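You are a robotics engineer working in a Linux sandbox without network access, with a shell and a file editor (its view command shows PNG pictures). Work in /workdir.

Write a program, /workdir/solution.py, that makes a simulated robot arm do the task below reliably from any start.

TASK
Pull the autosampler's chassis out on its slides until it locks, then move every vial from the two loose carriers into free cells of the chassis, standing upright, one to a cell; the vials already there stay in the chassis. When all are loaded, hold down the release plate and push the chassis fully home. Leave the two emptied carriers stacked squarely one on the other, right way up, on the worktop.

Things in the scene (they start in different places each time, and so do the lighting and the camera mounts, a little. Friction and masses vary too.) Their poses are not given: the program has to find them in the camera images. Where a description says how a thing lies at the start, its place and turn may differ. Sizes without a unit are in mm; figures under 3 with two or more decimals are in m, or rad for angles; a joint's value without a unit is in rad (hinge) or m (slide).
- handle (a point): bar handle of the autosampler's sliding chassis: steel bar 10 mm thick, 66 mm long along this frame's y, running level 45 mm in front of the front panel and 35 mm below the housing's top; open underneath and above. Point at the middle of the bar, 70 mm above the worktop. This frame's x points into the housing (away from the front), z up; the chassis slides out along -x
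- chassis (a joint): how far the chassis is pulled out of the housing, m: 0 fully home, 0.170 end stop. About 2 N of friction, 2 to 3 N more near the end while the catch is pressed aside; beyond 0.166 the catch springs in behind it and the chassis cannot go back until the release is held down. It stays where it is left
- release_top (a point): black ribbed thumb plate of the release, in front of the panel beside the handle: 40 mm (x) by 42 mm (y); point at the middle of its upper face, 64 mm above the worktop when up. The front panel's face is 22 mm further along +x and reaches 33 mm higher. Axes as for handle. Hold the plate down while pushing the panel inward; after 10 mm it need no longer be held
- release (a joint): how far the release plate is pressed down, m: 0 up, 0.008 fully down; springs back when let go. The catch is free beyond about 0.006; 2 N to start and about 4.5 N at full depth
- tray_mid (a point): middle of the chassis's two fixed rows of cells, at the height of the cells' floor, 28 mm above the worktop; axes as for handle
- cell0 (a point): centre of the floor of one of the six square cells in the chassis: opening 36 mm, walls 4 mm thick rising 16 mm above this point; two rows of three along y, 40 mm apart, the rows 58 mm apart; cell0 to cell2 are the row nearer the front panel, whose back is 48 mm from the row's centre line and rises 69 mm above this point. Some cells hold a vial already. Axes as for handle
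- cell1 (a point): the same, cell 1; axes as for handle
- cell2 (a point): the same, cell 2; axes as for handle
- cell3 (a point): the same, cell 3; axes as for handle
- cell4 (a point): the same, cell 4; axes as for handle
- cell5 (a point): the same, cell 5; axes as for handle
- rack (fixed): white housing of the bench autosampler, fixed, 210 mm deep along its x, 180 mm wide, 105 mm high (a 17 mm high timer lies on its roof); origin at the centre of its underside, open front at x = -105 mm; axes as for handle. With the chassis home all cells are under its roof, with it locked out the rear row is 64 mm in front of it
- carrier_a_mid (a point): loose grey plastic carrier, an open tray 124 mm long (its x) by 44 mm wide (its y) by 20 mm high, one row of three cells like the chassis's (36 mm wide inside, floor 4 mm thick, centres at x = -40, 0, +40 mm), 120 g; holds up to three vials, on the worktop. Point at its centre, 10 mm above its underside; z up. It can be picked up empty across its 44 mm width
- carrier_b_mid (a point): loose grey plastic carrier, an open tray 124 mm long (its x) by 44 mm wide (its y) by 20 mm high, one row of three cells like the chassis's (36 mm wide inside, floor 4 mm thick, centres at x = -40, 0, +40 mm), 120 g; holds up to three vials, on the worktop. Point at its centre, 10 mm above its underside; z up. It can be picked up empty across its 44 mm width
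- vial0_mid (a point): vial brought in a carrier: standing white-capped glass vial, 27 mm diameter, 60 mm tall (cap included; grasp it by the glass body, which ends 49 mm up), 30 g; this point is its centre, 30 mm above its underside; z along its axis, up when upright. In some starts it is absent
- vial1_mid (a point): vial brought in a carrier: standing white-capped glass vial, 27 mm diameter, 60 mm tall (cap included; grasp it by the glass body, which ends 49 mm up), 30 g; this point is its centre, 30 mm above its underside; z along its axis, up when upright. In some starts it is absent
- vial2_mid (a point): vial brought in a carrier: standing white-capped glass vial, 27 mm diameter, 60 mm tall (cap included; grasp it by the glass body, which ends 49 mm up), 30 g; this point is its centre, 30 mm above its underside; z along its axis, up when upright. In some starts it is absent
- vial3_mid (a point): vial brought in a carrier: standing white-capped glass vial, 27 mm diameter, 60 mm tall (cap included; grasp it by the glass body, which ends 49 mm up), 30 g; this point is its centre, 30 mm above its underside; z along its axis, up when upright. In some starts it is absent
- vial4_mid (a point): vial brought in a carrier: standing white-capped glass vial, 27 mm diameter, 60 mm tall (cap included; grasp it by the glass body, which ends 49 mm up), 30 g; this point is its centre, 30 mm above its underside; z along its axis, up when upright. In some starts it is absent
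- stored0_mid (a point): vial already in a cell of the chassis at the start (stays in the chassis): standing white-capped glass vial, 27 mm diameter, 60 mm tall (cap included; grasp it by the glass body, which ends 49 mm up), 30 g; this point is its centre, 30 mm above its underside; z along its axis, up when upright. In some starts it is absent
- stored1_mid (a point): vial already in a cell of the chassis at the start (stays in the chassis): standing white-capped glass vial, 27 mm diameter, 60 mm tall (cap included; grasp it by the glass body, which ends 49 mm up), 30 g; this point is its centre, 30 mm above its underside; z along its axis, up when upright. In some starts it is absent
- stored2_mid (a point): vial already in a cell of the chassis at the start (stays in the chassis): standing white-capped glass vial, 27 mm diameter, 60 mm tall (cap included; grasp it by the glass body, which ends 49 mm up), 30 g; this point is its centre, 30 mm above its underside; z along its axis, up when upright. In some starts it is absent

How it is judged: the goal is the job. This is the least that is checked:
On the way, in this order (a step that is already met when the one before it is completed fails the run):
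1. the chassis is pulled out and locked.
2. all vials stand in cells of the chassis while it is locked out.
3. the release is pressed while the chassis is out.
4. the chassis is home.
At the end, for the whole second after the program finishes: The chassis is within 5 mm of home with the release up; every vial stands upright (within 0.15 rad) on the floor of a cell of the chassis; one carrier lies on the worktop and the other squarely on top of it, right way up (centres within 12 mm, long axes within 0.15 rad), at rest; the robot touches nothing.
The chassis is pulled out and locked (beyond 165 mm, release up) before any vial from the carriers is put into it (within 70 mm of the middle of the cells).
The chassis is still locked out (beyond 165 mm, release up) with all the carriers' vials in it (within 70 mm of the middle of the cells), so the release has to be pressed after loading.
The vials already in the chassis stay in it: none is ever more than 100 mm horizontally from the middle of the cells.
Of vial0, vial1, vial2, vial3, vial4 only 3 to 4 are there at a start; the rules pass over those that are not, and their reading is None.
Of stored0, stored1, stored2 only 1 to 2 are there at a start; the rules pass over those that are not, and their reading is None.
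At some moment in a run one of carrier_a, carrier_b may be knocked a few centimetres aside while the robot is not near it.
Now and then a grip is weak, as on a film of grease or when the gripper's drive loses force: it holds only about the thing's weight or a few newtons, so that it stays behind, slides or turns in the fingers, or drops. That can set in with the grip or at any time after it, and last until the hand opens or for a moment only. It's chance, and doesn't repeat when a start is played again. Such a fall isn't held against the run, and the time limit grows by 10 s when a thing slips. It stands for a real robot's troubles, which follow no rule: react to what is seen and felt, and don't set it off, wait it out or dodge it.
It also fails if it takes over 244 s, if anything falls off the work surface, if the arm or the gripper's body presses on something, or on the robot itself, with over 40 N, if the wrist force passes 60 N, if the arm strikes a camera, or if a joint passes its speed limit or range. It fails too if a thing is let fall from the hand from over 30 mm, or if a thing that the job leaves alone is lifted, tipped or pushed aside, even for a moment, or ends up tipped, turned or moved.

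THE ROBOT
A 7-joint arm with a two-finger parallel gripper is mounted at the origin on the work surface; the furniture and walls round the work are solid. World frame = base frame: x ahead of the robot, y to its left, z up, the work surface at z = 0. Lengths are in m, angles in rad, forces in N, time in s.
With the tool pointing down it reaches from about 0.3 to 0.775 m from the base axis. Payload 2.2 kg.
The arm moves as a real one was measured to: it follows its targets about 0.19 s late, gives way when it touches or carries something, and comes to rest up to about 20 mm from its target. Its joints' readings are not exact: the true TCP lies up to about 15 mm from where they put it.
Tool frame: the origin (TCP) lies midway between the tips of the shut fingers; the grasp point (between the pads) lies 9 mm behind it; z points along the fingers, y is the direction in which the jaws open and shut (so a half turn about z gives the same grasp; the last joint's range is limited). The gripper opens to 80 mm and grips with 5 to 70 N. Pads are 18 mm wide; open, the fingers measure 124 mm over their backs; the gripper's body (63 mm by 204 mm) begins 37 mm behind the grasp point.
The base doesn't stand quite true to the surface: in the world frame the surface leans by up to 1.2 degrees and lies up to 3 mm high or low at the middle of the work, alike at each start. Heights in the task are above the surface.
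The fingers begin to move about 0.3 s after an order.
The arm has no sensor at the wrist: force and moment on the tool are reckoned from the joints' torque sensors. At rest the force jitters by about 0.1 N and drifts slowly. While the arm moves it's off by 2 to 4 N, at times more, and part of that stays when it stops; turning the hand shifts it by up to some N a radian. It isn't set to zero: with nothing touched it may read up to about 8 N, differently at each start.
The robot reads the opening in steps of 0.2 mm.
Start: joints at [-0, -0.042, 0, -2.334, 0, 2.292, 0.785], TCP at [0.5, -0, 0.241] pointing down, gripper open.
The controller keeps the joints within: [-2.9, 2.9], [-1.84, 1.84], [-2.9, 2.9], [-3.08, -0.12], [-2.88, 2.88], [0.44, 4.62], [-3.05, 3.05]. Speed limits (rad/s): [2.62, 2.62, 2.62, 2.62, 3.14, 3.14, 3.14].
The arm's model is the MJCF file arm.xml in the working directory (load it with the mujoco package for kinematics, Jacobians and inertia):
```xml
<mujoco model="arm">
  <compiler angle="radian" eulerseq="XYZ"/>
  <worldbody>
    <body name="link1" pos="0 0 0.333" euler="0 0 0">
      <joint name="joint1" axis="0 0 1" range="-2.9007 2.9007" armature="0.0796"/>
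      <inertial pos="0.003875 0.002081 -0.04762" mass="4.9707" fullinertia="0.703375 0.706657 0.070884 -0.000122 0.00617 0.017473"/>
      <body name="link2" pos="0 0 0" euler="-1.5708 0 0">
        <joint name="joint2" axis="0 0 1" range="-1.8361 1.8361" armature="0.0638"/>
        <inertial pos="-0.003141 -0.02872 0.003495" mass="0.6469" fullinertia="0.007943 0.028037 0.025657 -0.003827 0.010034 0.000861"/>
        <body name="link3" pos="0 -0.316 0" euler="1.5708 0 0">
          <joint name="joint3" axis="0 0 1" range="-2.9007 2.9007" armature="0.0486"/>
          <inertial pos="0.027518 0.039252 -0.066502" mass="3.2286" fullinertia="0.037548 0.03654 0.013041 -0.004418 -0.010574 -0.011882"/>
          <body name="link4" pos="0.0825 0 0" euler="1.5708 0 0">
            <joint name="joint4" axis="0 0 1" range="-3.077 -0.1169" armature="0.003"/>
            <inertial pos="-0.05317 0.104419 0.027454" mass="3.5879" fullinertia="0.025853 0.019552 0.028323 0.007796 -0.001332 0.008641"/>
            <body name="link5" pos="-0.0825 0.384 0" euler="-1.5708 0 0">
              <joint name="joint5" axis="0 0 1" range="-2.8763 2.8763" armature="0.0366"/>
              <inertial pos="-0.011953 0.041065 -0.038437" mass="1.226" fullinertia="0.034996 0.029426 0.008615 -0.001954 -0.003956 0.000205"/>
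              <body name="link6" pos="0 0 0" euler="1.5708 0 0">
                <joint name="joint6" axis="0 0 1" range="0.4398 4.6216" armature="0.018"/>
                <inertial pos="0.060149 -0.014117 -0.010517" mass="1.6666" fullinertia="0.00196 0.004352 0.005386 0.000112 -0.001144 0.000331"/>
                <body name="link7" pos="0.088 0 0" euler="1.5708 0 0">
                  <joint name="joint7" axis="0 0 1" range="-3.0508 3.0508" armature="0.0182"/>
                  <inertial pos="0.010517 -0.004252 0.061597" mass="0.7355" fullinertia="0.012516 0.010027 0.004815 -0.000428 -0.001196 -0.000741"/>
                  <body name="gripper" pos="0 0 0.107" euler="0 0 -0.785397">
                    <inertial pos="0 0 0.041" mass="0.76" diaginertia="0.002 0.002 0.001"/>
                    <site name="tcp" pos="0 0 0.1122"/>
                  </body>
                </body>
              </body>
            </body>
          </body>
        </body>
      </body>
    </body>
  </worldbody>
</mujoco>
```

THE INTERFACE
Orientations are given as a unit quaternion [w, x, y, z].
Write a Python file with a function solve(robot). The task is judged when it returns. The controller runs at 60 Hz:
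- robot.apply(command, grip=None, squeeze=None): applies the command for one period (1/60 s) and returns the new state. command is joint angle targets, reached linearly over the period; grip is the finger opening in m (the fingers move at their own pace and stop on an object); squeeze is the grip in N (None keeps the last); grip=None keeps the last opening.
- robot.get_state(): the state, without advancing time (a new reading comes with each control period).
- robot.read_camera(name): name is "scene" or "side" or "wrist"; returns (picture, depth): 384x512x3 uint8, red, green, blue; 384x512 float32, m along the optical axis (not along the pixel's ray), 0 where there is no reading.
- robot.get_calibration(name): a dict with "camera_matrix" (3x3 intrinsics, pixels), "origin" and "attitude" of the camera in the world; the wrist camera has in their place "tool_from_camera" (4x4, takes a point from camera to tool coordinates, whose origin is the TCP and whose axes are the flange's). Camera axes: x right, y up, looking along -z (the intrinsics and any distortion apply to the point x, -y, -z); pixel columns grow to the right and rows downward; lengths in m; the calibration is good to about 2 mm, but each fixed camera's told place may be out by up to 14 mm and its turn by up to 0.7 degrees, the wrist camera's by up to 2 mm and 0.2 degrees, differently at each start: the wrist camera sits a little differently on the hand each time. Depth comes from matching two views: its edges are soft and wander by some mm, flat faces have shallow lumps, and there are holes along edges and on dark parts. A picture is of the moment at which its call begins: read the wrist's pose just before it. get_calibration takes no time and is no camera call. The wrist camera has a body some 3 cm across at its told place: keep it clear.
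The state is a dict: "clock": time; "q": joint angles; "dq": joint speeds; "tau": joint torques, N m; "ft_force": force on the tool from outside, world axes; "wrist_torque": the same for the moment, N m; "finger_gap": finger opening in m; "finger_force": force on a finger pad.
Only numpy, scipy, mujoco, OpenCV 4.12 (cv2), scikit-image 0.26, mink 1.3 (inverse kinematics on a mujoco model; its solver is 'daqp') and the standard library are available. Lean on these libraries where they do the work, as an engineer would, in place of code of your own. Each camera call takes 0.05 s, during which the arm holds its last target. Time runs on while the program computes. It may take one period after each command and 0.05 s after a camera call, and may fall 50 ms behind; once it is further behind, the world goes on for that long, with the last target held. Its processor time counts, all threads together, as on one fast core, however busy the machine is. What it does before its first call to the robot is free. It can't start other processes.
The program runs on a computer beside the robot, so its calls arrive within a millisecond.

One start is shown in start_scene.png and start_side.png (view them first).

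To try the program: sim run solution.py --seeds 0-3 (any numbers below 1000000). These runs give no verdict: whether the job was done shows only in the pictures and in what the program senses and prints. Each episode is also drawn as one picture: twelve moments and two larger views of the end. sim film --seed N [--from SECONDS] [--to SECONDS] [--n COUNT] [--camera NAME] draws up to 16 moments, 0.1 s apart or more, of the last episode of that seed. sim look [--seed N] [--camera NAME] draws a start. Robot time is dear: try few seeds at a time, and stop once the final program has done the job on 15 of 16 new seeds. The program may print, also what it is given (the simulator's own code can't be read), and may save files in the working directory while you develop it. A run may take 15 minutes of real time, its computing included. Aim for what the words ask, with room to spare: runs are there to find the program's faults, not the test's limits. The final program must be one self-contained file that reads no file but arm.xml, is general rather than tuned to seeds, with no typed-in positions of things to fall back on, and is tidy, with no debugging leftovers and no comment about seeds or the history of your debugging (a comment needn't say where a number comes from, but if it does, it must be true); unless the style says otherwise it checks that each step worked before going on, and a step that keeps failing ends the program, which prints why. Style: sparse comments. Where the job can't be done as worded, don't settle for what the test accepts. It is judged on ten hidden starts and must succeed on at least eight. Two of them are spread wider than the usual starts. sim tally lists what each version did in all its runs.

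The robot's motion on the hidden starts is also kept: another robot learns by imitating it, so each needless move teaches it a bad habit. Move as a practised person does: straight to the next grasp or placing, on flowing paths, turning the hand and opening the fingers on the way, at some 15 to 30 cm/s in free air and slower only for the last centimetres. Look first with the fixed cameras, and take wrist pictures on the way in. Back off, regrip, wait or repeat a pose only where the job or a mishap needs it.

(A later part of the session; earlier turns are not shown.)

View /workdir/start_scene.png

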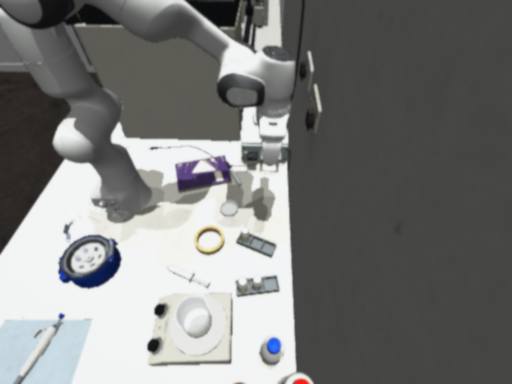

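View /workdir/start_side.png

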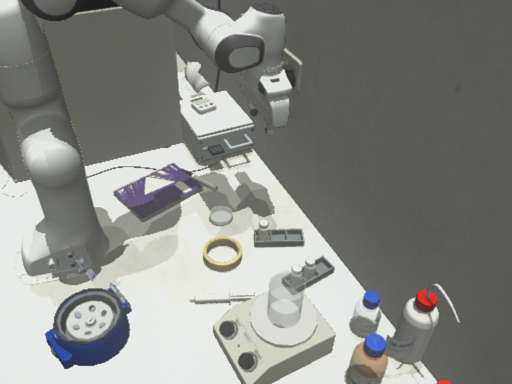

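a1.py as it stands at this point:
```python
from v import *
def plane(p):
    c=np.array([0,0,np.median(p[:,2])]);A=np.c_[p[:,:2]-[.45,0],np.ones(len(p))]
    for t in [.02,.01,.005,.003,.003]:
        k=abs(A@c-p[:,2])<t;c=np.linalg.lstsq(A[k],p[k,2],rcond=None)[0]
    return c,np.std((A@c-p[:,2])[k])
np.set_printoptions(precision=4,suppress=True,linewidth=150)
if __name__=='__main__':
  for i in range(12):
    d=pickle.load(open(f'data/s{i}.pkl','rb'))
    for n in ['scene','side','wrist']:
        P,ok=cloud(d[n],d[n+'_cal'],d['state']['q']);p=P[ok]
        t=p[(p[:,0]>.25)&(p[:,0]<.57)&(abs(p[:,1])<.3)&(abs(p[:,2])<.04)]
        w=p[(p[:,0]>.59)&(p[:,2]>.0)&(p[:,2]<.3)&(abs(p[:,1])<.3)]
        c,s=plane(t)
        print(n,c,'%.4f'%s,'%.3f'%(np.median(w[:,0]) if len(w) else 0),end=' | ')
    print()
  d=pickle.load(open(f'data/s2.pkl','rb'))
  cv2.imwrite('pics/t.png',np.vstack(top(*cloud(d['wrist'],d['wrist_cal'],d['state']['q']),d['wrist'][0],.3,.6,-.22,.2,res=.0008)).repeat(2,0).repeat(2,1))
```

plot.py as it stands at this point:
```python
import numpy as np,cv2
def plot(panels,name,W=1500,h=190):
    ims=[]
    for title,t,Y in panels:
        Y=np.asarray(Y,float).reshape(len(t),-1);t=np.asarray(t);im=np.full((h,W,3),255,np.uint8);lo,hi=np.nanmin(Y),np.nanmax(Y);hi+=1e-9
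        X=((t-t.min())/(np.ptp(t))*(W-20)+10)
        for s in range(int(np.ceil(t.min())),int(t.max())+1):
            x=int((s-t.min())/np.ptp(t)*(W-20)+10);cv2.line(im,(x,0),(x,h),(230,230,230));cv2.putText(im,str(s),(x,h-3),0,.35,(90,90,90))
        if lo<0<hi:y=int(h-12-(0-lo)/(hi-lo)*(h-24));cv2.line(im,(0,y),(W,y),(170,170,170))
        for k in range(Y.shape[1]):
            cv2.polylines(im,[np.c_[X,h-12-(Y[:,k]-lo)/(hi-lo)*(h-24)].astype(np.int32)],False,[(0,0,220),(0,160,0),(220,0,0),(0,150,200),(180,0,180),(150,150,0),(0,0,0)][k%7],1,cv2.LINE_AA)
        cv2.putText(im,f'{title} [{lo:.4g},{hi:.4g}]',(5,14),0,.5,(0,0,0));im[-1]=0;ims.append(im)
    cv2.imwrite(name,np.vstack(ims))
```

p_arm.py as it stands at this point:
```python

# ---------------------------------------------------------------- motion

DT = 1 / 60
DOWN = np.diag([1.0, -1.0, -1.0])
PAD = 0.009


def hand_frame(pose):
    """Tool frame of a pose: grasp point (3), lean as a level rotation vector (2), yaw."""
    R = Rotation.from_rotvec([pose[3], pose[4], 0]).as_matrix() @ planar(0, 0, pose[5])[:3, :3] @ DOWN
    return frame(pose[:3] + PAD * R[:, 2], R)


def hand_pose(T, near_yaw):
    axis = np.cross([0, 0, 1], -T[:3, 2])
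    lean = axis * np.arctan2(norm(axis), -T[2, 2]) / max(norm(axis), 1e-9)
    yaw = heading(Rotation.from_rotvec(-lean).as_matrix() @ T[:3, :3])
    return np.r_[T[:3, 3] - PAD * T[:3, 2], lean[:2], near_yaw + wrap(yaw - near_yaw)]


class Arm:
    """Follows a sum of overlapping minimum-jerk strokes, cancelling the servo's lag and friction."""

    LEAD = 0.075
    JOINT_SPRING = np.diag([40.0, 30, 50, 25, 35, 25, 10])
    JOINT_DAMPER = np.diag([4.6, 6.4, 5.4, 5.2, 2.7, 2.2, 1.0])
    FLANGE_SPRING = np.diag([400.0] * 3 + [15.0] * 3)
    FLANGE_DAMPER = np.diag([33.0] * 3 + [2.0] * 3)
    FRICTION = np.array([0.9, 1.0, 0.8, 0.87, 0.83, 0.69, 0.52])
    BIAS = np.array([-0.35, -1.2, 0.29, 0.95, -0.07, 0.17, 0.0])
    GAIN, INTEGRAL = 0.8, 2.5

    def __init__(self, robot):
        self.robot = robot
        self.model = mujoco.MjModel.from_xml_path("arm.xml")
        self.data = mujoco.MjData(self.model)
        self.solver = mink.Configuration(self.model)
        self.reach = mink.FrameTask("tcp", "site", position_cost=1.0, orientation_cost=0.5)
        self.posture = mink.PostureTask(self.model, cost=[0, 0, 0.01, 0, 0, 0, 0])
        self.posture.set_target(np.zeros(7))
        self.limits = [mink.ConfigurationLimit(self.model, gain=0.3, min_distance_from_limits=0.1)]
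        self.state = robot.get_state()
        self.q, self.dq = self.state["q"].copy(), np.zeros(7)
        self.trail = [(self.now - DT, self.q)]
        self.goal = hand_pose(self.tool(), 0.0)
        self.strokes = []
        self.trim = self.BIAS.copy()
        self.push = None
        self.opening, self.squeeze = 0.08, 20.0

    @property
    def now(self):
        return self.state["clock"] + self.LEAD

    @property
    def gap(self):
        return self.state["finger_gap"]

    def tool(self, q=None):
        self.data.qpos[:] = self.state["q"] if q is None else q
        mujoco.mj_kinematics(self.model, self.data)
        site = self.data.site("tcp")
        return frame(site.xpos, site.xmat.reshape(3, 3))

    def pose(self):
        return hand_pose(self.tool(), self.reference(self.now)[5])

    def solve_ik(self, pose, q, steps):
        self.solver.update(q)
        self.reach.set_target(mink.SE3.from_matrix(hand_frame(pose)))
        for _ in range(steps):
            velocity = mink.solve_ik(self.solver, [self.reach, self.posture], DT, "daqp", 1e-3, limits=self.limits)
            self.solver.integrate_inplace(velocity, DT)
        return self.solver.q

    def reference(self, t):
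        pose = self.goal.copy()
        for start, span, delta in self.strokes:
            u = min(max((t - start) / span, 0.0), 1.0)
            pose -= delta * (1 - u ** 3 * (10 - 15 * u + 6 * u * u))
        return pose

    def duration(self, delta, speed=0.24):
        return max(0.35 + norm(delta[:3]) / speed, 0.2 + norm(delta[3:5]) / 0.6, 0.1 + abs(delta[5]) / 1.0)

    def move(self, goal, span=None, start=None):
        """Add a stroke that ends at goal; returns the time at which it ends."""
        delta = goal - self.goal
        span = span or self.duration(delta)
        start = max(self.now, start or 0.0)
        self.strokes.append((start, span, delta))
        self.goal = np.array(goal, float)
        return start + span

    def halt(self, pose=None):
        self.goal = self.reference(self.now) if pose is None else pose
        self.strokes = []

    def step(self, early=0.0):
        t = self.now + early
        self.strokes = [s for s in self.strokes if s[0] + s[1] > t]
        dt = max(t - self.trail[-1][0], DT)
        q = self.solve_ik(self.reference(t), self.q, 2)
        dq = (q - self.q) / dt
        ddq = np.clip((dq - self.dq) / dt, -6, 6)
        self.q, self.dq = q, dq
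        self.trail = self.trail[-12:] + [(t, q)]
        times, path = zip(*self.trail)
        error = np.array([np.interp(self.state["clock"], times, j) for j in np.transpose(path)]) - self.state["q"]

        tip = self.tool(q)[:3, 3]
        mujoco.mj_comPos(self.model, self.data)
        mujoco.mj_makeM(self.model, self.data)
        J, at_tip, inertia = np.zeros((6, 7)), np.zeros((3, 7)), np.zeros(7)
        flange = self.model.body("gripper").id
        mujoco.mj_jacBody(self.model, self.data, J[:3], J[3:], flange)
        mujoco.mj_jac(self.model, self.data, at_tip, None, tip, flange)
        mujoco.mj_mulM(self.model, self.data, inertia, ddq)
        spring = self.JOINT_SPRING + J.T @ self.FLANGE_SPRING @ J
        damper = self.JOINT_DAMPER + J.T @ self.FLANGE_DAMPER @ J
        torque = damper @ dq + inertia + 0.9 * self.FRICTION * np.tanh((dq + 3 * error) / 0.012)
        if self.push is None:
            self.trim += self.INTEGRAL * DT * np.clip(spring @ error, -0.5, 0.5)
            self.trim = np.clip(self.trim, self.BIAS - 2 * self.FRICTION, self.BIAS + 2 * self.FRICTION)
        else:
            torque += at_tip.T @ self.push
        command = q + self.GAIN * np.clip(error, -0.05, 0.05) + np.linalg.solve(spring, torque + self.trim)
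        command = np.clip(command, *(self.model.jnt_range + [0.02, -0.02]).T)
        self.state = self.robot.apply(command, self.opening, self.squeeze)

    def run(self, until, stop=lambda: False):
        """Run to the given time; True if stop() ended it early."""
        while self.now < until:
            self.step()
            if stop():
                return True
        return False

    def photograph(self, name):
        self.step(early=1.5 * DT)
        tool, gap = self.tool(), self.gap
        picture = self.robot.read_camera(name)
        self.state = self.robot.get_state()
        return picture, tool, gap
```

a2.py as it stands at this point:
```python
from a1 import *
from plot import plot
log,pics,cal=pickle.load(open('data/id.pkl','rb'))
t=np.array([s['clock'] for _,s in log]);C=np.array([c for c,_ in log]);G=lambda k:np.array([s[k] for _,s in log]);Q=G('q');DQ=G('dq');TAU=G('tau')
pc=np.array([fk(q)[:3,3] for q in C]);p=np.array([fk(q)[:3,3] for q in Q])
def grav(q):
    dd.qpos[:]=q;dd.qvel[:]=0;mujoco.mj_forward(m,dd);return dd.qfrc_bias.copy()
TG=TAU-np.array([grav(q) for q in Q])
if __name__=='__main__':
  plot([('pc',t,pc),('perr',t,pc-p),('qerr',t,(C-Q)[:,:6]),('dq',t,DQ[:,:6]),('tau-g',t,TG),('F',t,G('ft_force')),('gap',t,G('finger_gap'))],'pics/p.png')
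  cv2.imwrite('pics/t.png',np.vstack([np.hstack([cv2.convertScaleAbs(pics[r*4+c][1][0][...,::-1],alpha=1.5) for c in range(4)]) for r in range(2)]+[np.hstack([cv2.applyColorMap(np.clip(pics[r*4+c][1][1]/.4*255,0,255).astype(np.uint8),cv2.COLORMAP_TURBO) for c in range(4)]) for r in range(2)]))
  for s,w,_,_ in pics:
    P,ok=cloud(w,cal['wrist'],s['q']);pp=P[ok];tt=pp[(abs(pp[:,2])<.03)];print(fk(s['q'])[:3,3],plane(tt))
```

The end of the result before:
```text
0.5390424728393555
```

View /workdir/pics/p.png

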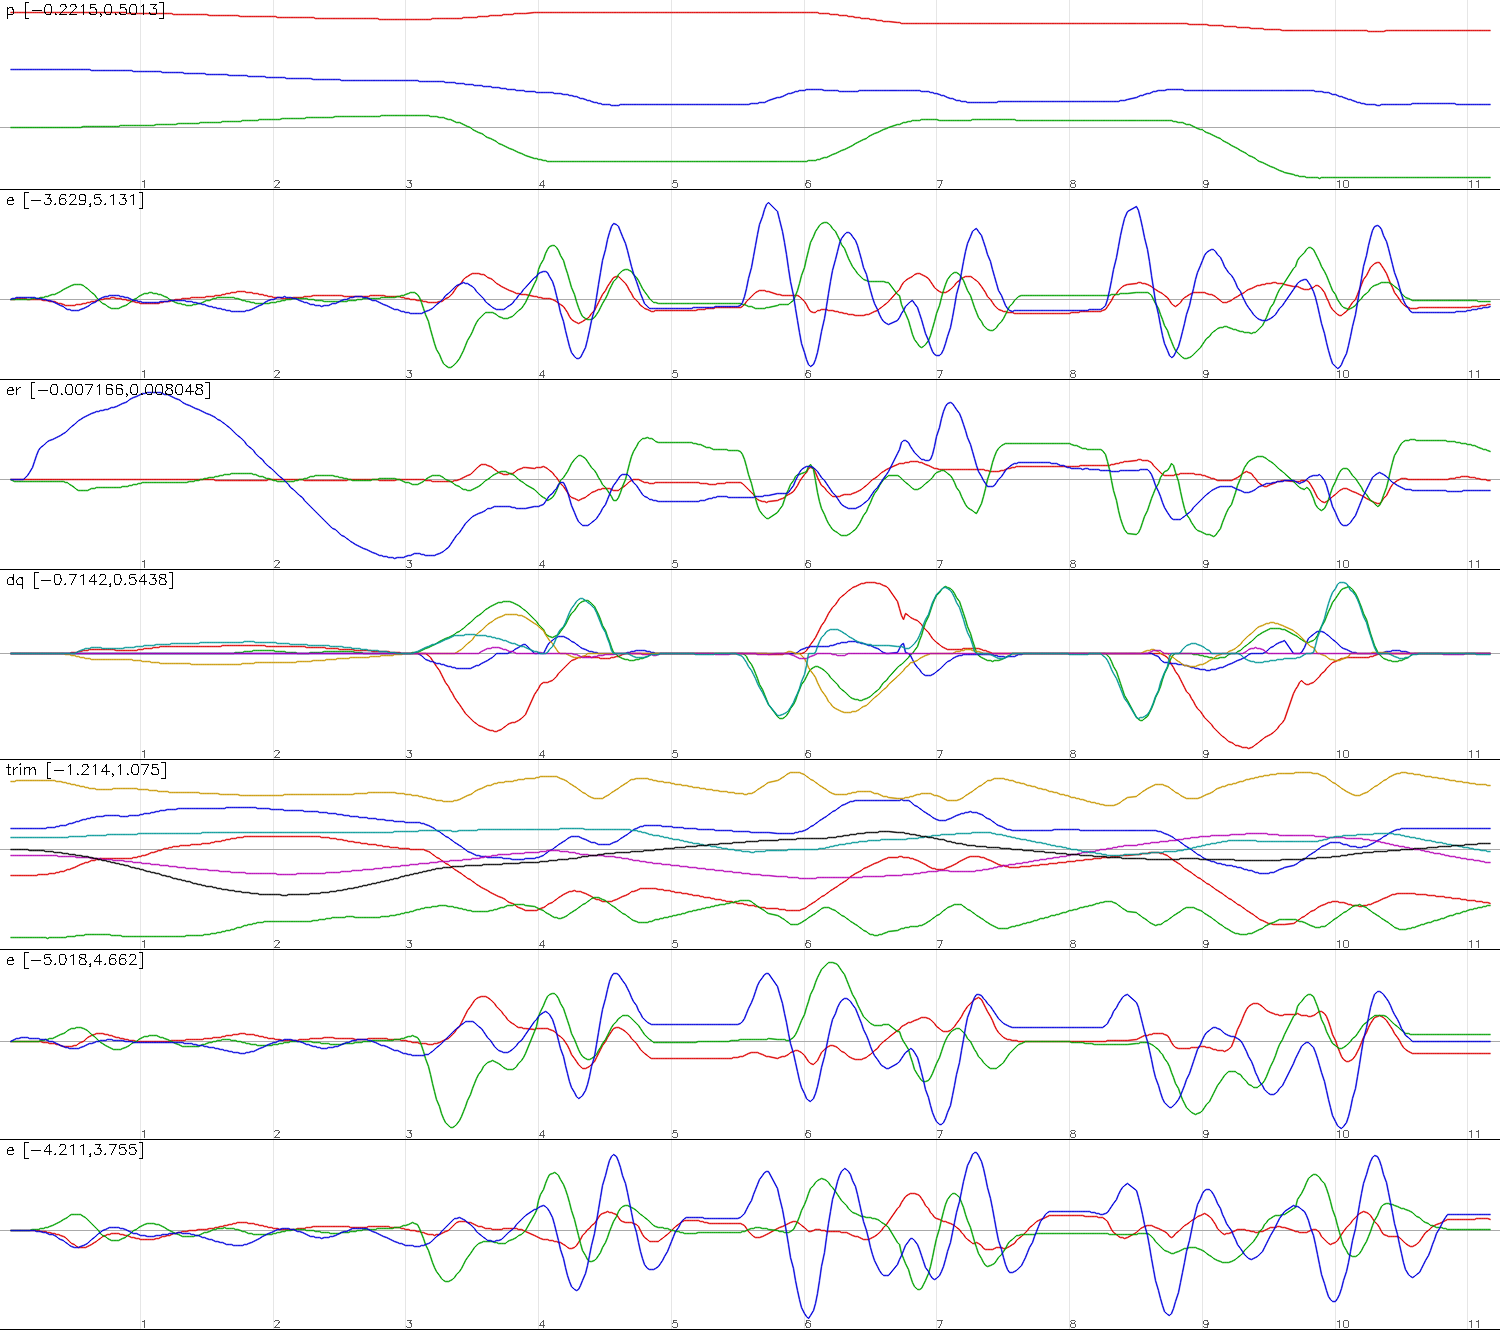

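```bash
cd /workdir; python - <<'E'
s=open('p_arm.py').read()
s=s.replace("LEAD = 0.075","LEAD = 0.092")
a=s.index("    def step(");b=s.index("        spring = ")
s=s[:a]+'''    def step(self, early=0.0):
        t = self.now + early
        before, pose, after = (self.reference(t + k * DT) for k in (-1, 0, 1))
        self.strokes = [s for s in self.strokes if s[0] + s[1] > t - DT]
        q = self.solve_ik(pose, self.trail[-1][1], 2)
        self.trail = self.trail[-12:] + [(t, q)]
        times, path = zip(*self.trail)
        error = np.array([np.interp(self.state["clock"], times, j) for j in np.transpose(path)]) - self.state["q"]

        self.tool(q)
        mujoco.mj_comPos(self.model, self.data)
        mujoco.mj_makeM(self.model, self.data)
        J, at_pads, inertia = np.zeros((6, 7)), np.zeros((6, 7)), np.zeros(7)
        flange = self.model.body("gripper").id
        mujoco.mj_jacBody(self.model, self.data, J[:3], J[3:], flange)
        mujoco.mj_jac(self.model, self.data, at_pads[:3], at_pads[3:], pose[:3], flange)
        ddq = np.linalg.pinv(at_pads * [1, 1, 0, 1, 1, 1, 1], 1e-2) @ (before - 2 * pose + after) / DT ** 2
        dt = max(t - times[-2], DT)
        dq = (q - path[-2]) / dt + ddq * dt / 2
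        mujoco.mj_mulM(self.model, self.data, inertia, ddq)
'''+s[b:]
s=s.replace("at_tip.T","at_pads[:3].T").replace('''        self.q, self.dq = self.state["q"].copy(), np.zeros(7)
        self.trail = [(self.now - DT, self.q)]''','''        self.trail = [(self.now - DT, self.state["q"])]''')
open('p_arm.py','w').write(s)
E
python sur.py
```

View /workdir/pics/p.png

```text
0.5937302112579346
```

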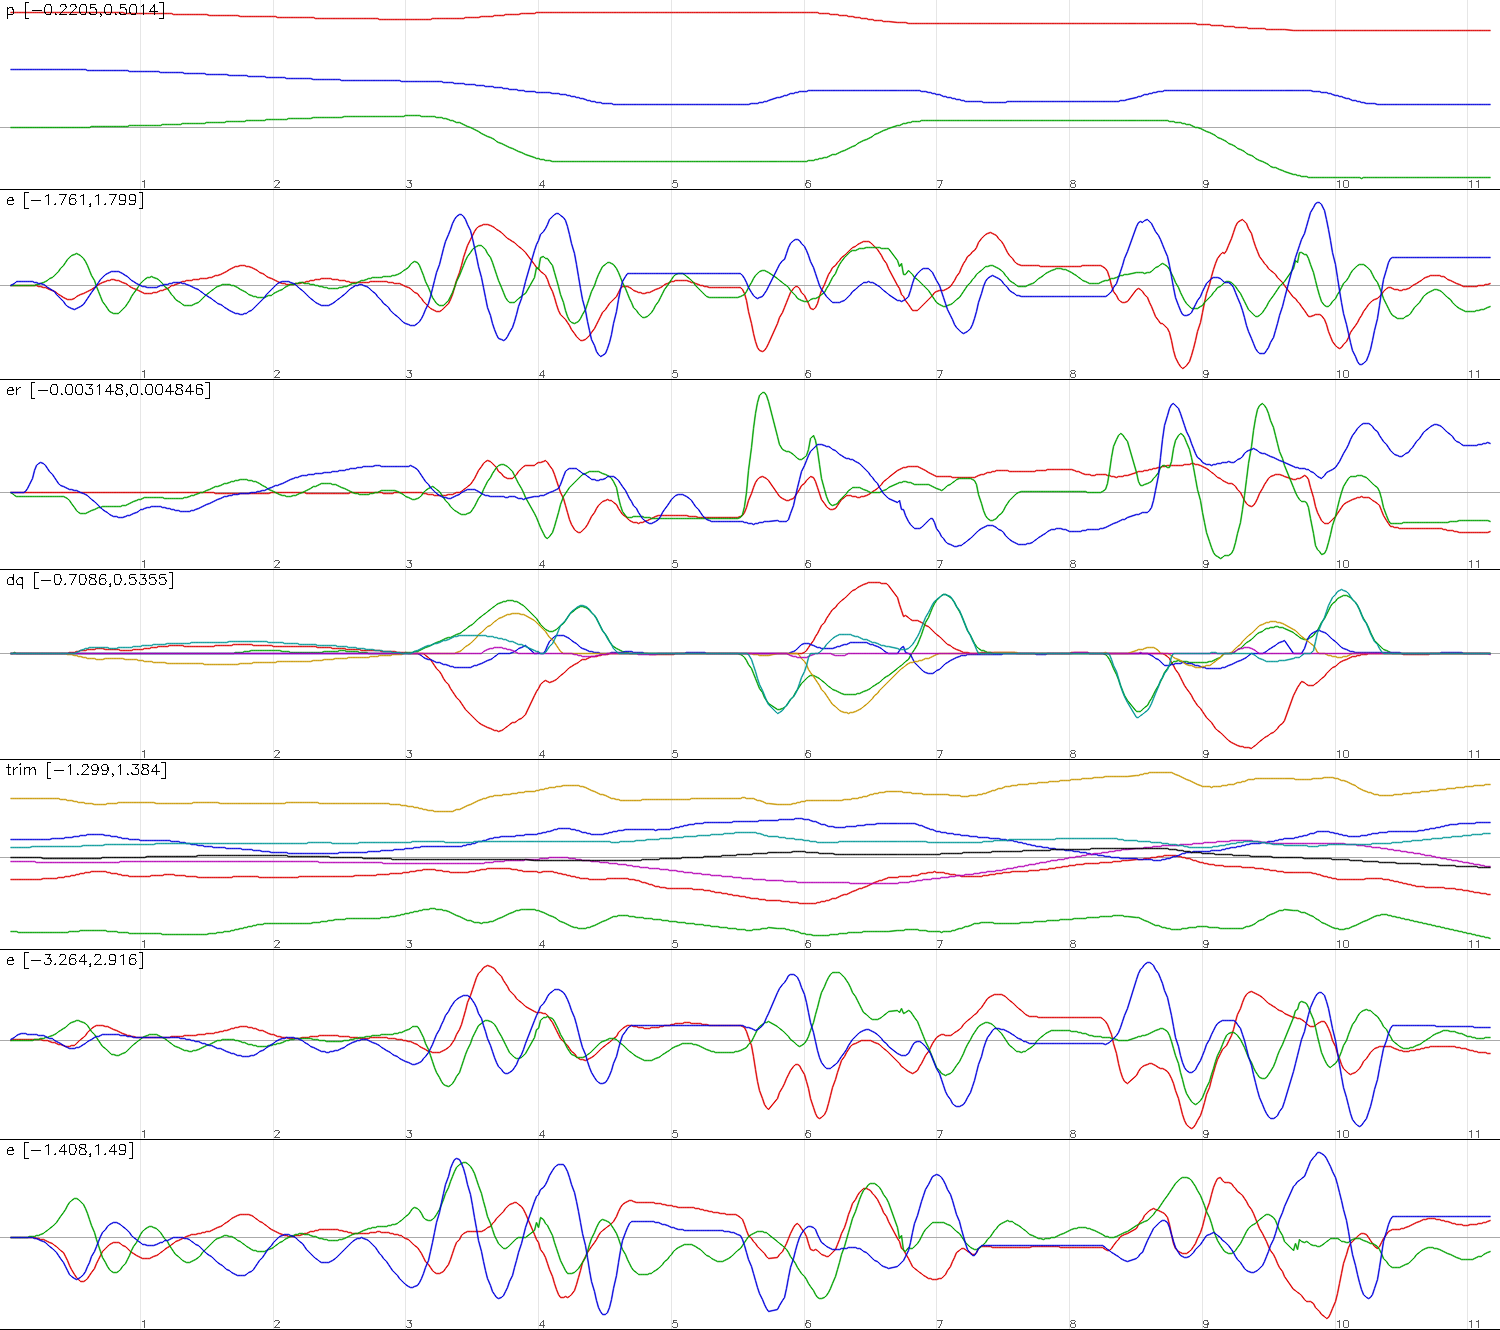

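```bash
cd /workdir; cat > a6.py <<'E'
from a1 import *
exec(open('p_head.py').read())
def lev(img,cal,q):
    P,ok=cloud(img,cal,q);z=img[1];rng=cv2.dilate(z,np.ones((3,3)))-cv2.erode(np.where(z>0,z,9).astype(np.float32),np.ones((3,3)))
    ok&=rng<.008
    pp=P[ok];c,_=plane(pp[abs(pp[:,2])<.02]);n=np.r_[-c[:2],1];n/=norm(n)
    L=frame([.45,0,c[2]],Rotation.align_vectors([n],[[0,0,1]])[0].as_matrix())@frame([-.45,0,0])
    return into(L,pp),L
def grid(p,a,b,c,lo,hi,ca,cb,W=900,H=700,s=3500):
    im=np.zeros((H,W,3),np.uint8);p=p[np.argsort(p[:,c])]
    u=(W/2+(p[:,a]-ca)*s).astype(int);v=(H/2-(p[:,b]-cb)*s).astype(int);k=(u>=0)&(u<W)&(v>=0)&(v<H)
    im[v[k],u[k]]=cv2.applyColorMap(np.clip((p[k,c]-lo)/(hi-lo)*255,0,255).astype(np.uint8)[:,None],cv2.COLORMAP_TURBO)[:,0]
    for g in np.arange(-.7,.7,.02):
        x=int(W/2+(g-ca)*s);y=int(H/2-(g-cb)*s);cv2.line(im,(x,0),(x,H),(80,80,80));cv2.line(im,(0,y),(W,y),(80,80,80));cv2.putText(im,'%d'%round(g*1000),(x,12),0,.4,(255,255,255));cv2.putText(im,'%d'%round(g*1000),(0,y),0,.4,(255,255,255))
    return im
if __name__=='__main__':
  log,pics,cal=pickle.load(open('data/id.pkl','rb'))
  o=[]
  for k in (0,1):
    p,L=lev(pics[k][1],cal['wrist'],pics[k][0]['q']);p=into(planar(.505,.092,np.pi/2+.105),p);p=p[p[:,2]>.01]
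    o.append(np.vstack([grid(p,0,1,2,0,.11,.05,.03,H=800),grid(p,0,2,1,-.06,.12,.05,.06,H=450)]))
  cv2.imwrite('pics/t.png',np.hstack(o))
E
python a6.py
```

View /workdir/pics/t.png

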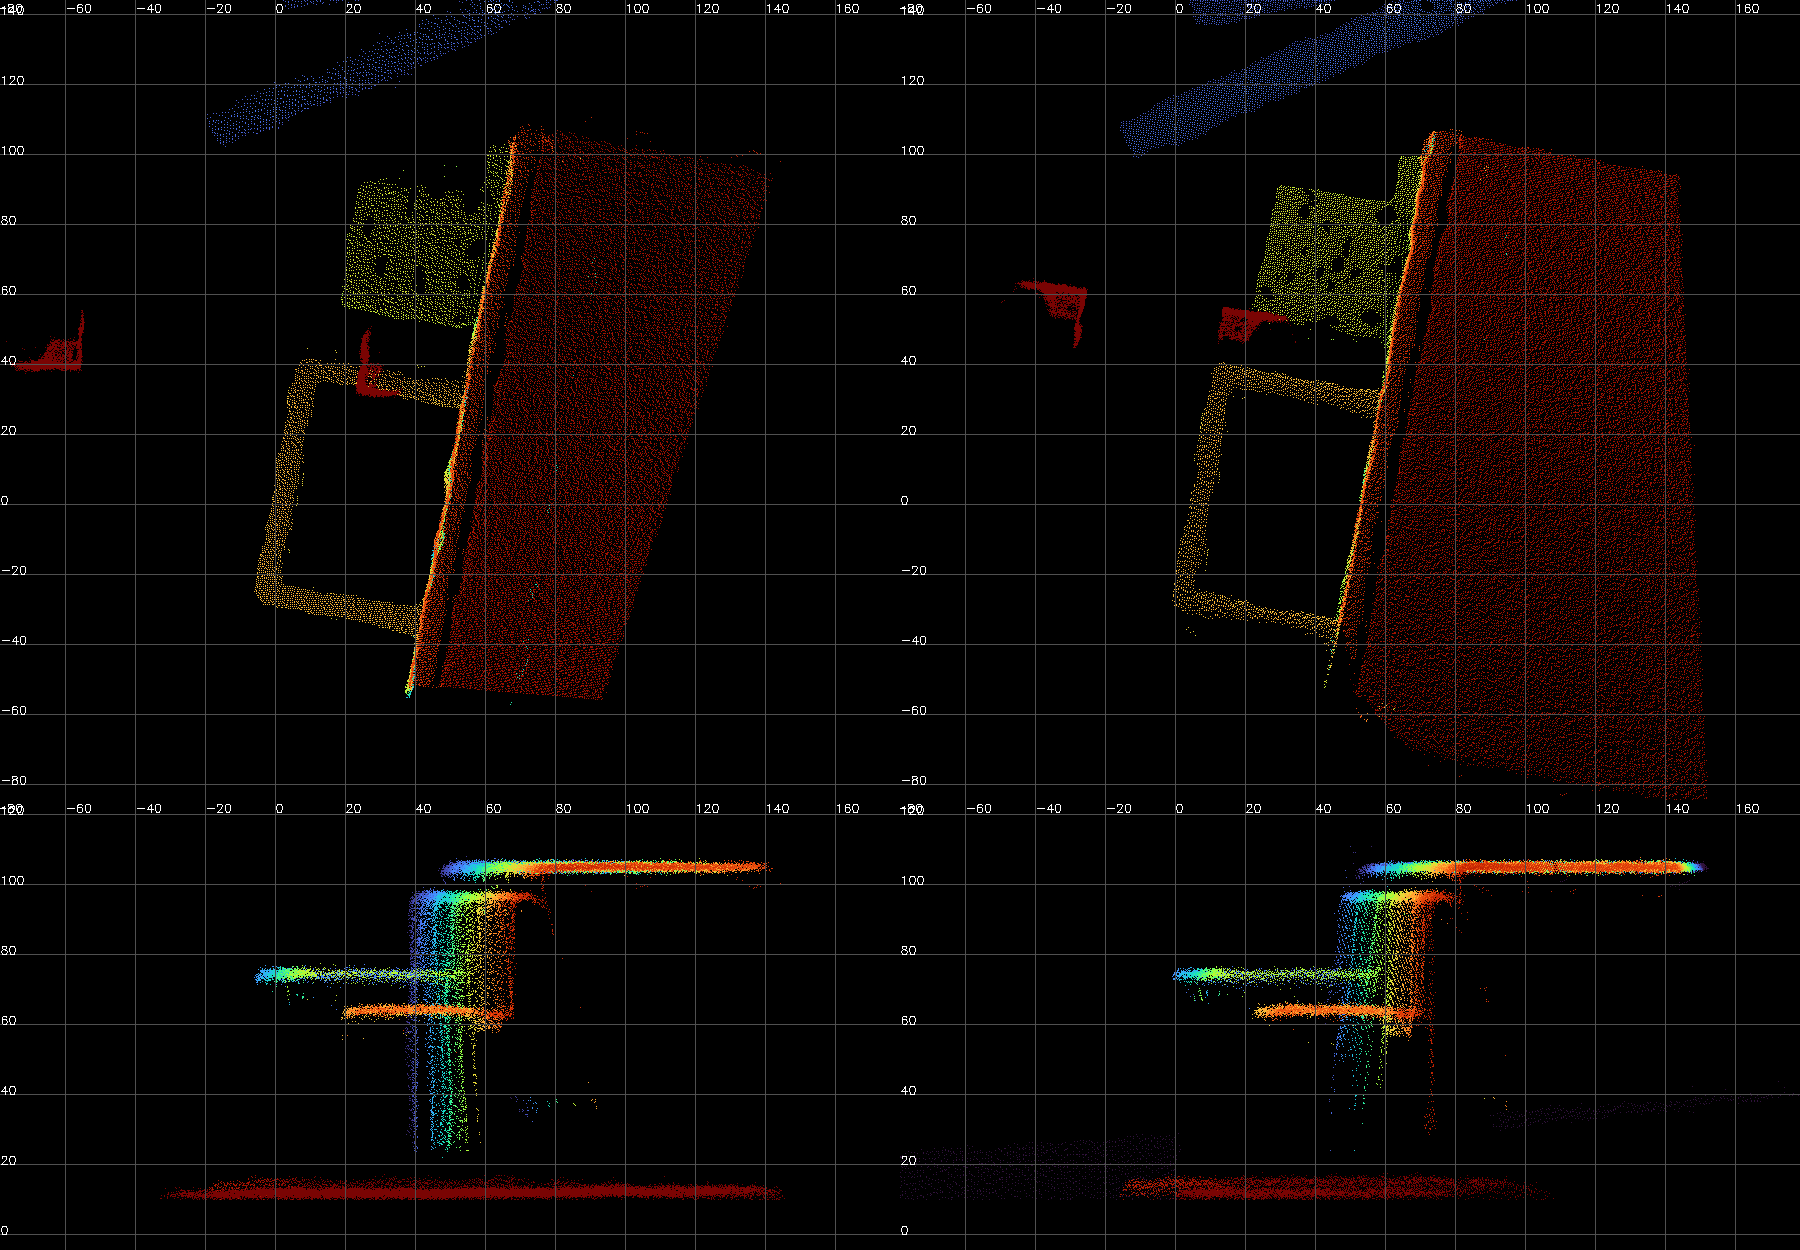

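```bash
cd /workdir; python - <<'E'
from a6 import *
log,pics,cal=pickle.load(open('data/id.pkl','rb'))
p,L=lev(pics[1][1],cal['wrist'],pics[1][0]['q'])
H=L@planar(.505,.092,np.pi/2+.105)@planar(.008,.004,-.2);print(H);np.save('data/H2.npy',H)
E
cat > p_log.py <<'E'

import pickle as _pk, time as _time, os as _os
_LOG=[];_PICS=[]
_step=Arm.step
def _s(self,*a,**k):
    _step(self,*a,**k);_LOG.append((self.state,self.trail[-1],self.trim.copy(),self.opening))
Arm.step=_s
_ph=Arm.photograph
def _p(self,name):
    o=_ph(self,name);_PICS.append((name,self.state['clock'],o));return o
Arm.photograph=_p
_solve=solve
def solve(robot):
    try:_solve(robot)
    finally:
        cal={n:robot.get_calibration(n) for n in ['wrist','side','scene']}
        tag='%06d'%(int(abs(cal['side']['origin'][0])*1e9)%1000000);print('tag',tag)
        _pk.dump((_LOG,_PICS,cal),open('data/run_%s.pkl'%tag,'wb'))
E
cat > p_x.py <<'E'
def solve(robot):
    H=np.load('data/H2.npy');a=Arm(robot)
    def P(x,y,z,roll=0):
        return hand_pose(H@frame((x,y,z),turn('y',-roll)@turn('z',np.pi/2)@DOWN)@frame((0,0,PAD)),np.pi)
    a.opening=.032
    e=a.move(a.goal+[0,0,0,0,0,np.pi]);a.move(a.goal+[-.03,.04,-.04,0,0,0],1.8);a.run(e-1.2)
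    g=P(-.01,0,.14,.2);a.run(a.move(g,1.4)-.3);a.photograph('wrist')
    e=a.move(P(0,0,.071,.2),1.);a.run(e-.2);a.opening=0;a.run(e+.4);a.photograph('wrist')
    a.push=H[:3,0]*-2.5
    a.run(a.move(P(-.178,0,.071,.2),1.7)+.3);a.photograph('wrist')
    a.push=None;a.halt(a.pose());a.opening=.03;a.run(a.now+.5)
    a.run(a.move(P(-.18,0,.16,.1)));a.photograph('wrist');a.photograph('side');a.photograph('scene')
    a.run(a.move(P(-.06,.0,.19)));a.photograph('wrist')
    a.run(a.move(P(-.06,.04,.15)));a.photograph('wrist');a.run(a.now+.5)
E
cat p_head.py p_arm.py p_x.py p_log.py > x.py; sim run x.py --seeds 2
cat > lg.py <<'E'
import sys
from a6 import *
from plot import plot
def show(tag,t0=0,t1=999):
    log,pics,cal=pickle.load(open(f'data/run_{tag}.pkl','rb'));log=[l for l in log if t0<=l[0]['clock']<=t1]
    G=lambda k:np.array([l[0][k] for l in log]);t=G('clock');tr=np.array([l[1][0] for l in log]);ref=np.array([fk(l[1][1])[:3,3] for l in log]);p=np.array([fk(q)[:3,3] for q in G('q')])
    e=np.stack([np.interp(t,tr,ref[:,j]) for j in range(3)],1)-p
    plot([('p',t,p-[.4,0,0]),('e',t,np.clip(e*1000,-10,10)),('v',t,norm(np.gradient(p,t,axis=0))),('dq',t,G('dq')),('trim',t,[l[2] for l in log]),('F',t,G('ft_force')),('gap,ff',t,np.c_[G('finger_gap')*1000,G('finger_force'),[l[3]*1000 for l in log]])],'pics/p.png',W=1800)
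    w=[(c,o) for n,c,o in pics if n=='wrist' and t0<=c<=t1];ims=[]
    for c,o in w:
        im=cv2.convertScaleAbs(o[0][0][...,::-1],alpha=1.4);cv2.putText(im,'%.1f'%c,(5,25),0,.8,(0,255,255),2);ims.append(im if len(w)<=12 else cv2.resize(im,(320,240)))
    n=4 if len(w)<=12 else 6
    ims+=[ims[0]*0]*(-len(ims)%n);cv2.imwrite('pics/w.png',np.vstack([np.hstack(ims[i:i+n]) for i in range(0,len(ims),n)]))
if __name__=='__main__':show(sys.argv[1],*map(float,sys.argv[2:]))
E
python lg.py $(ls -t data/run_* | head -1 | cut -c10-15)
```

View /workdir/pics/p.png

View /workdir/pics/w.png

```text
[[ 0.095  -0.9949 -0.0336  0.5002]
 [ 0.9954  0.0946  0.0139  0.0995]
 [-0.0107 -0.0348  0.9993  0.0049]
 [ 0.      0.      0.      1.    ]]
seed 2: ran (11.6 s)
  peaks (forces smoothed over 0.04 s; joint_speed as a share of its limit): {'wrist_N': 8.95, 'joint_speed': 0.58}
  printed:
    tag 957073
seed 2 drawn, picture: /workdir/pics/film_14_2.png
1 run
```

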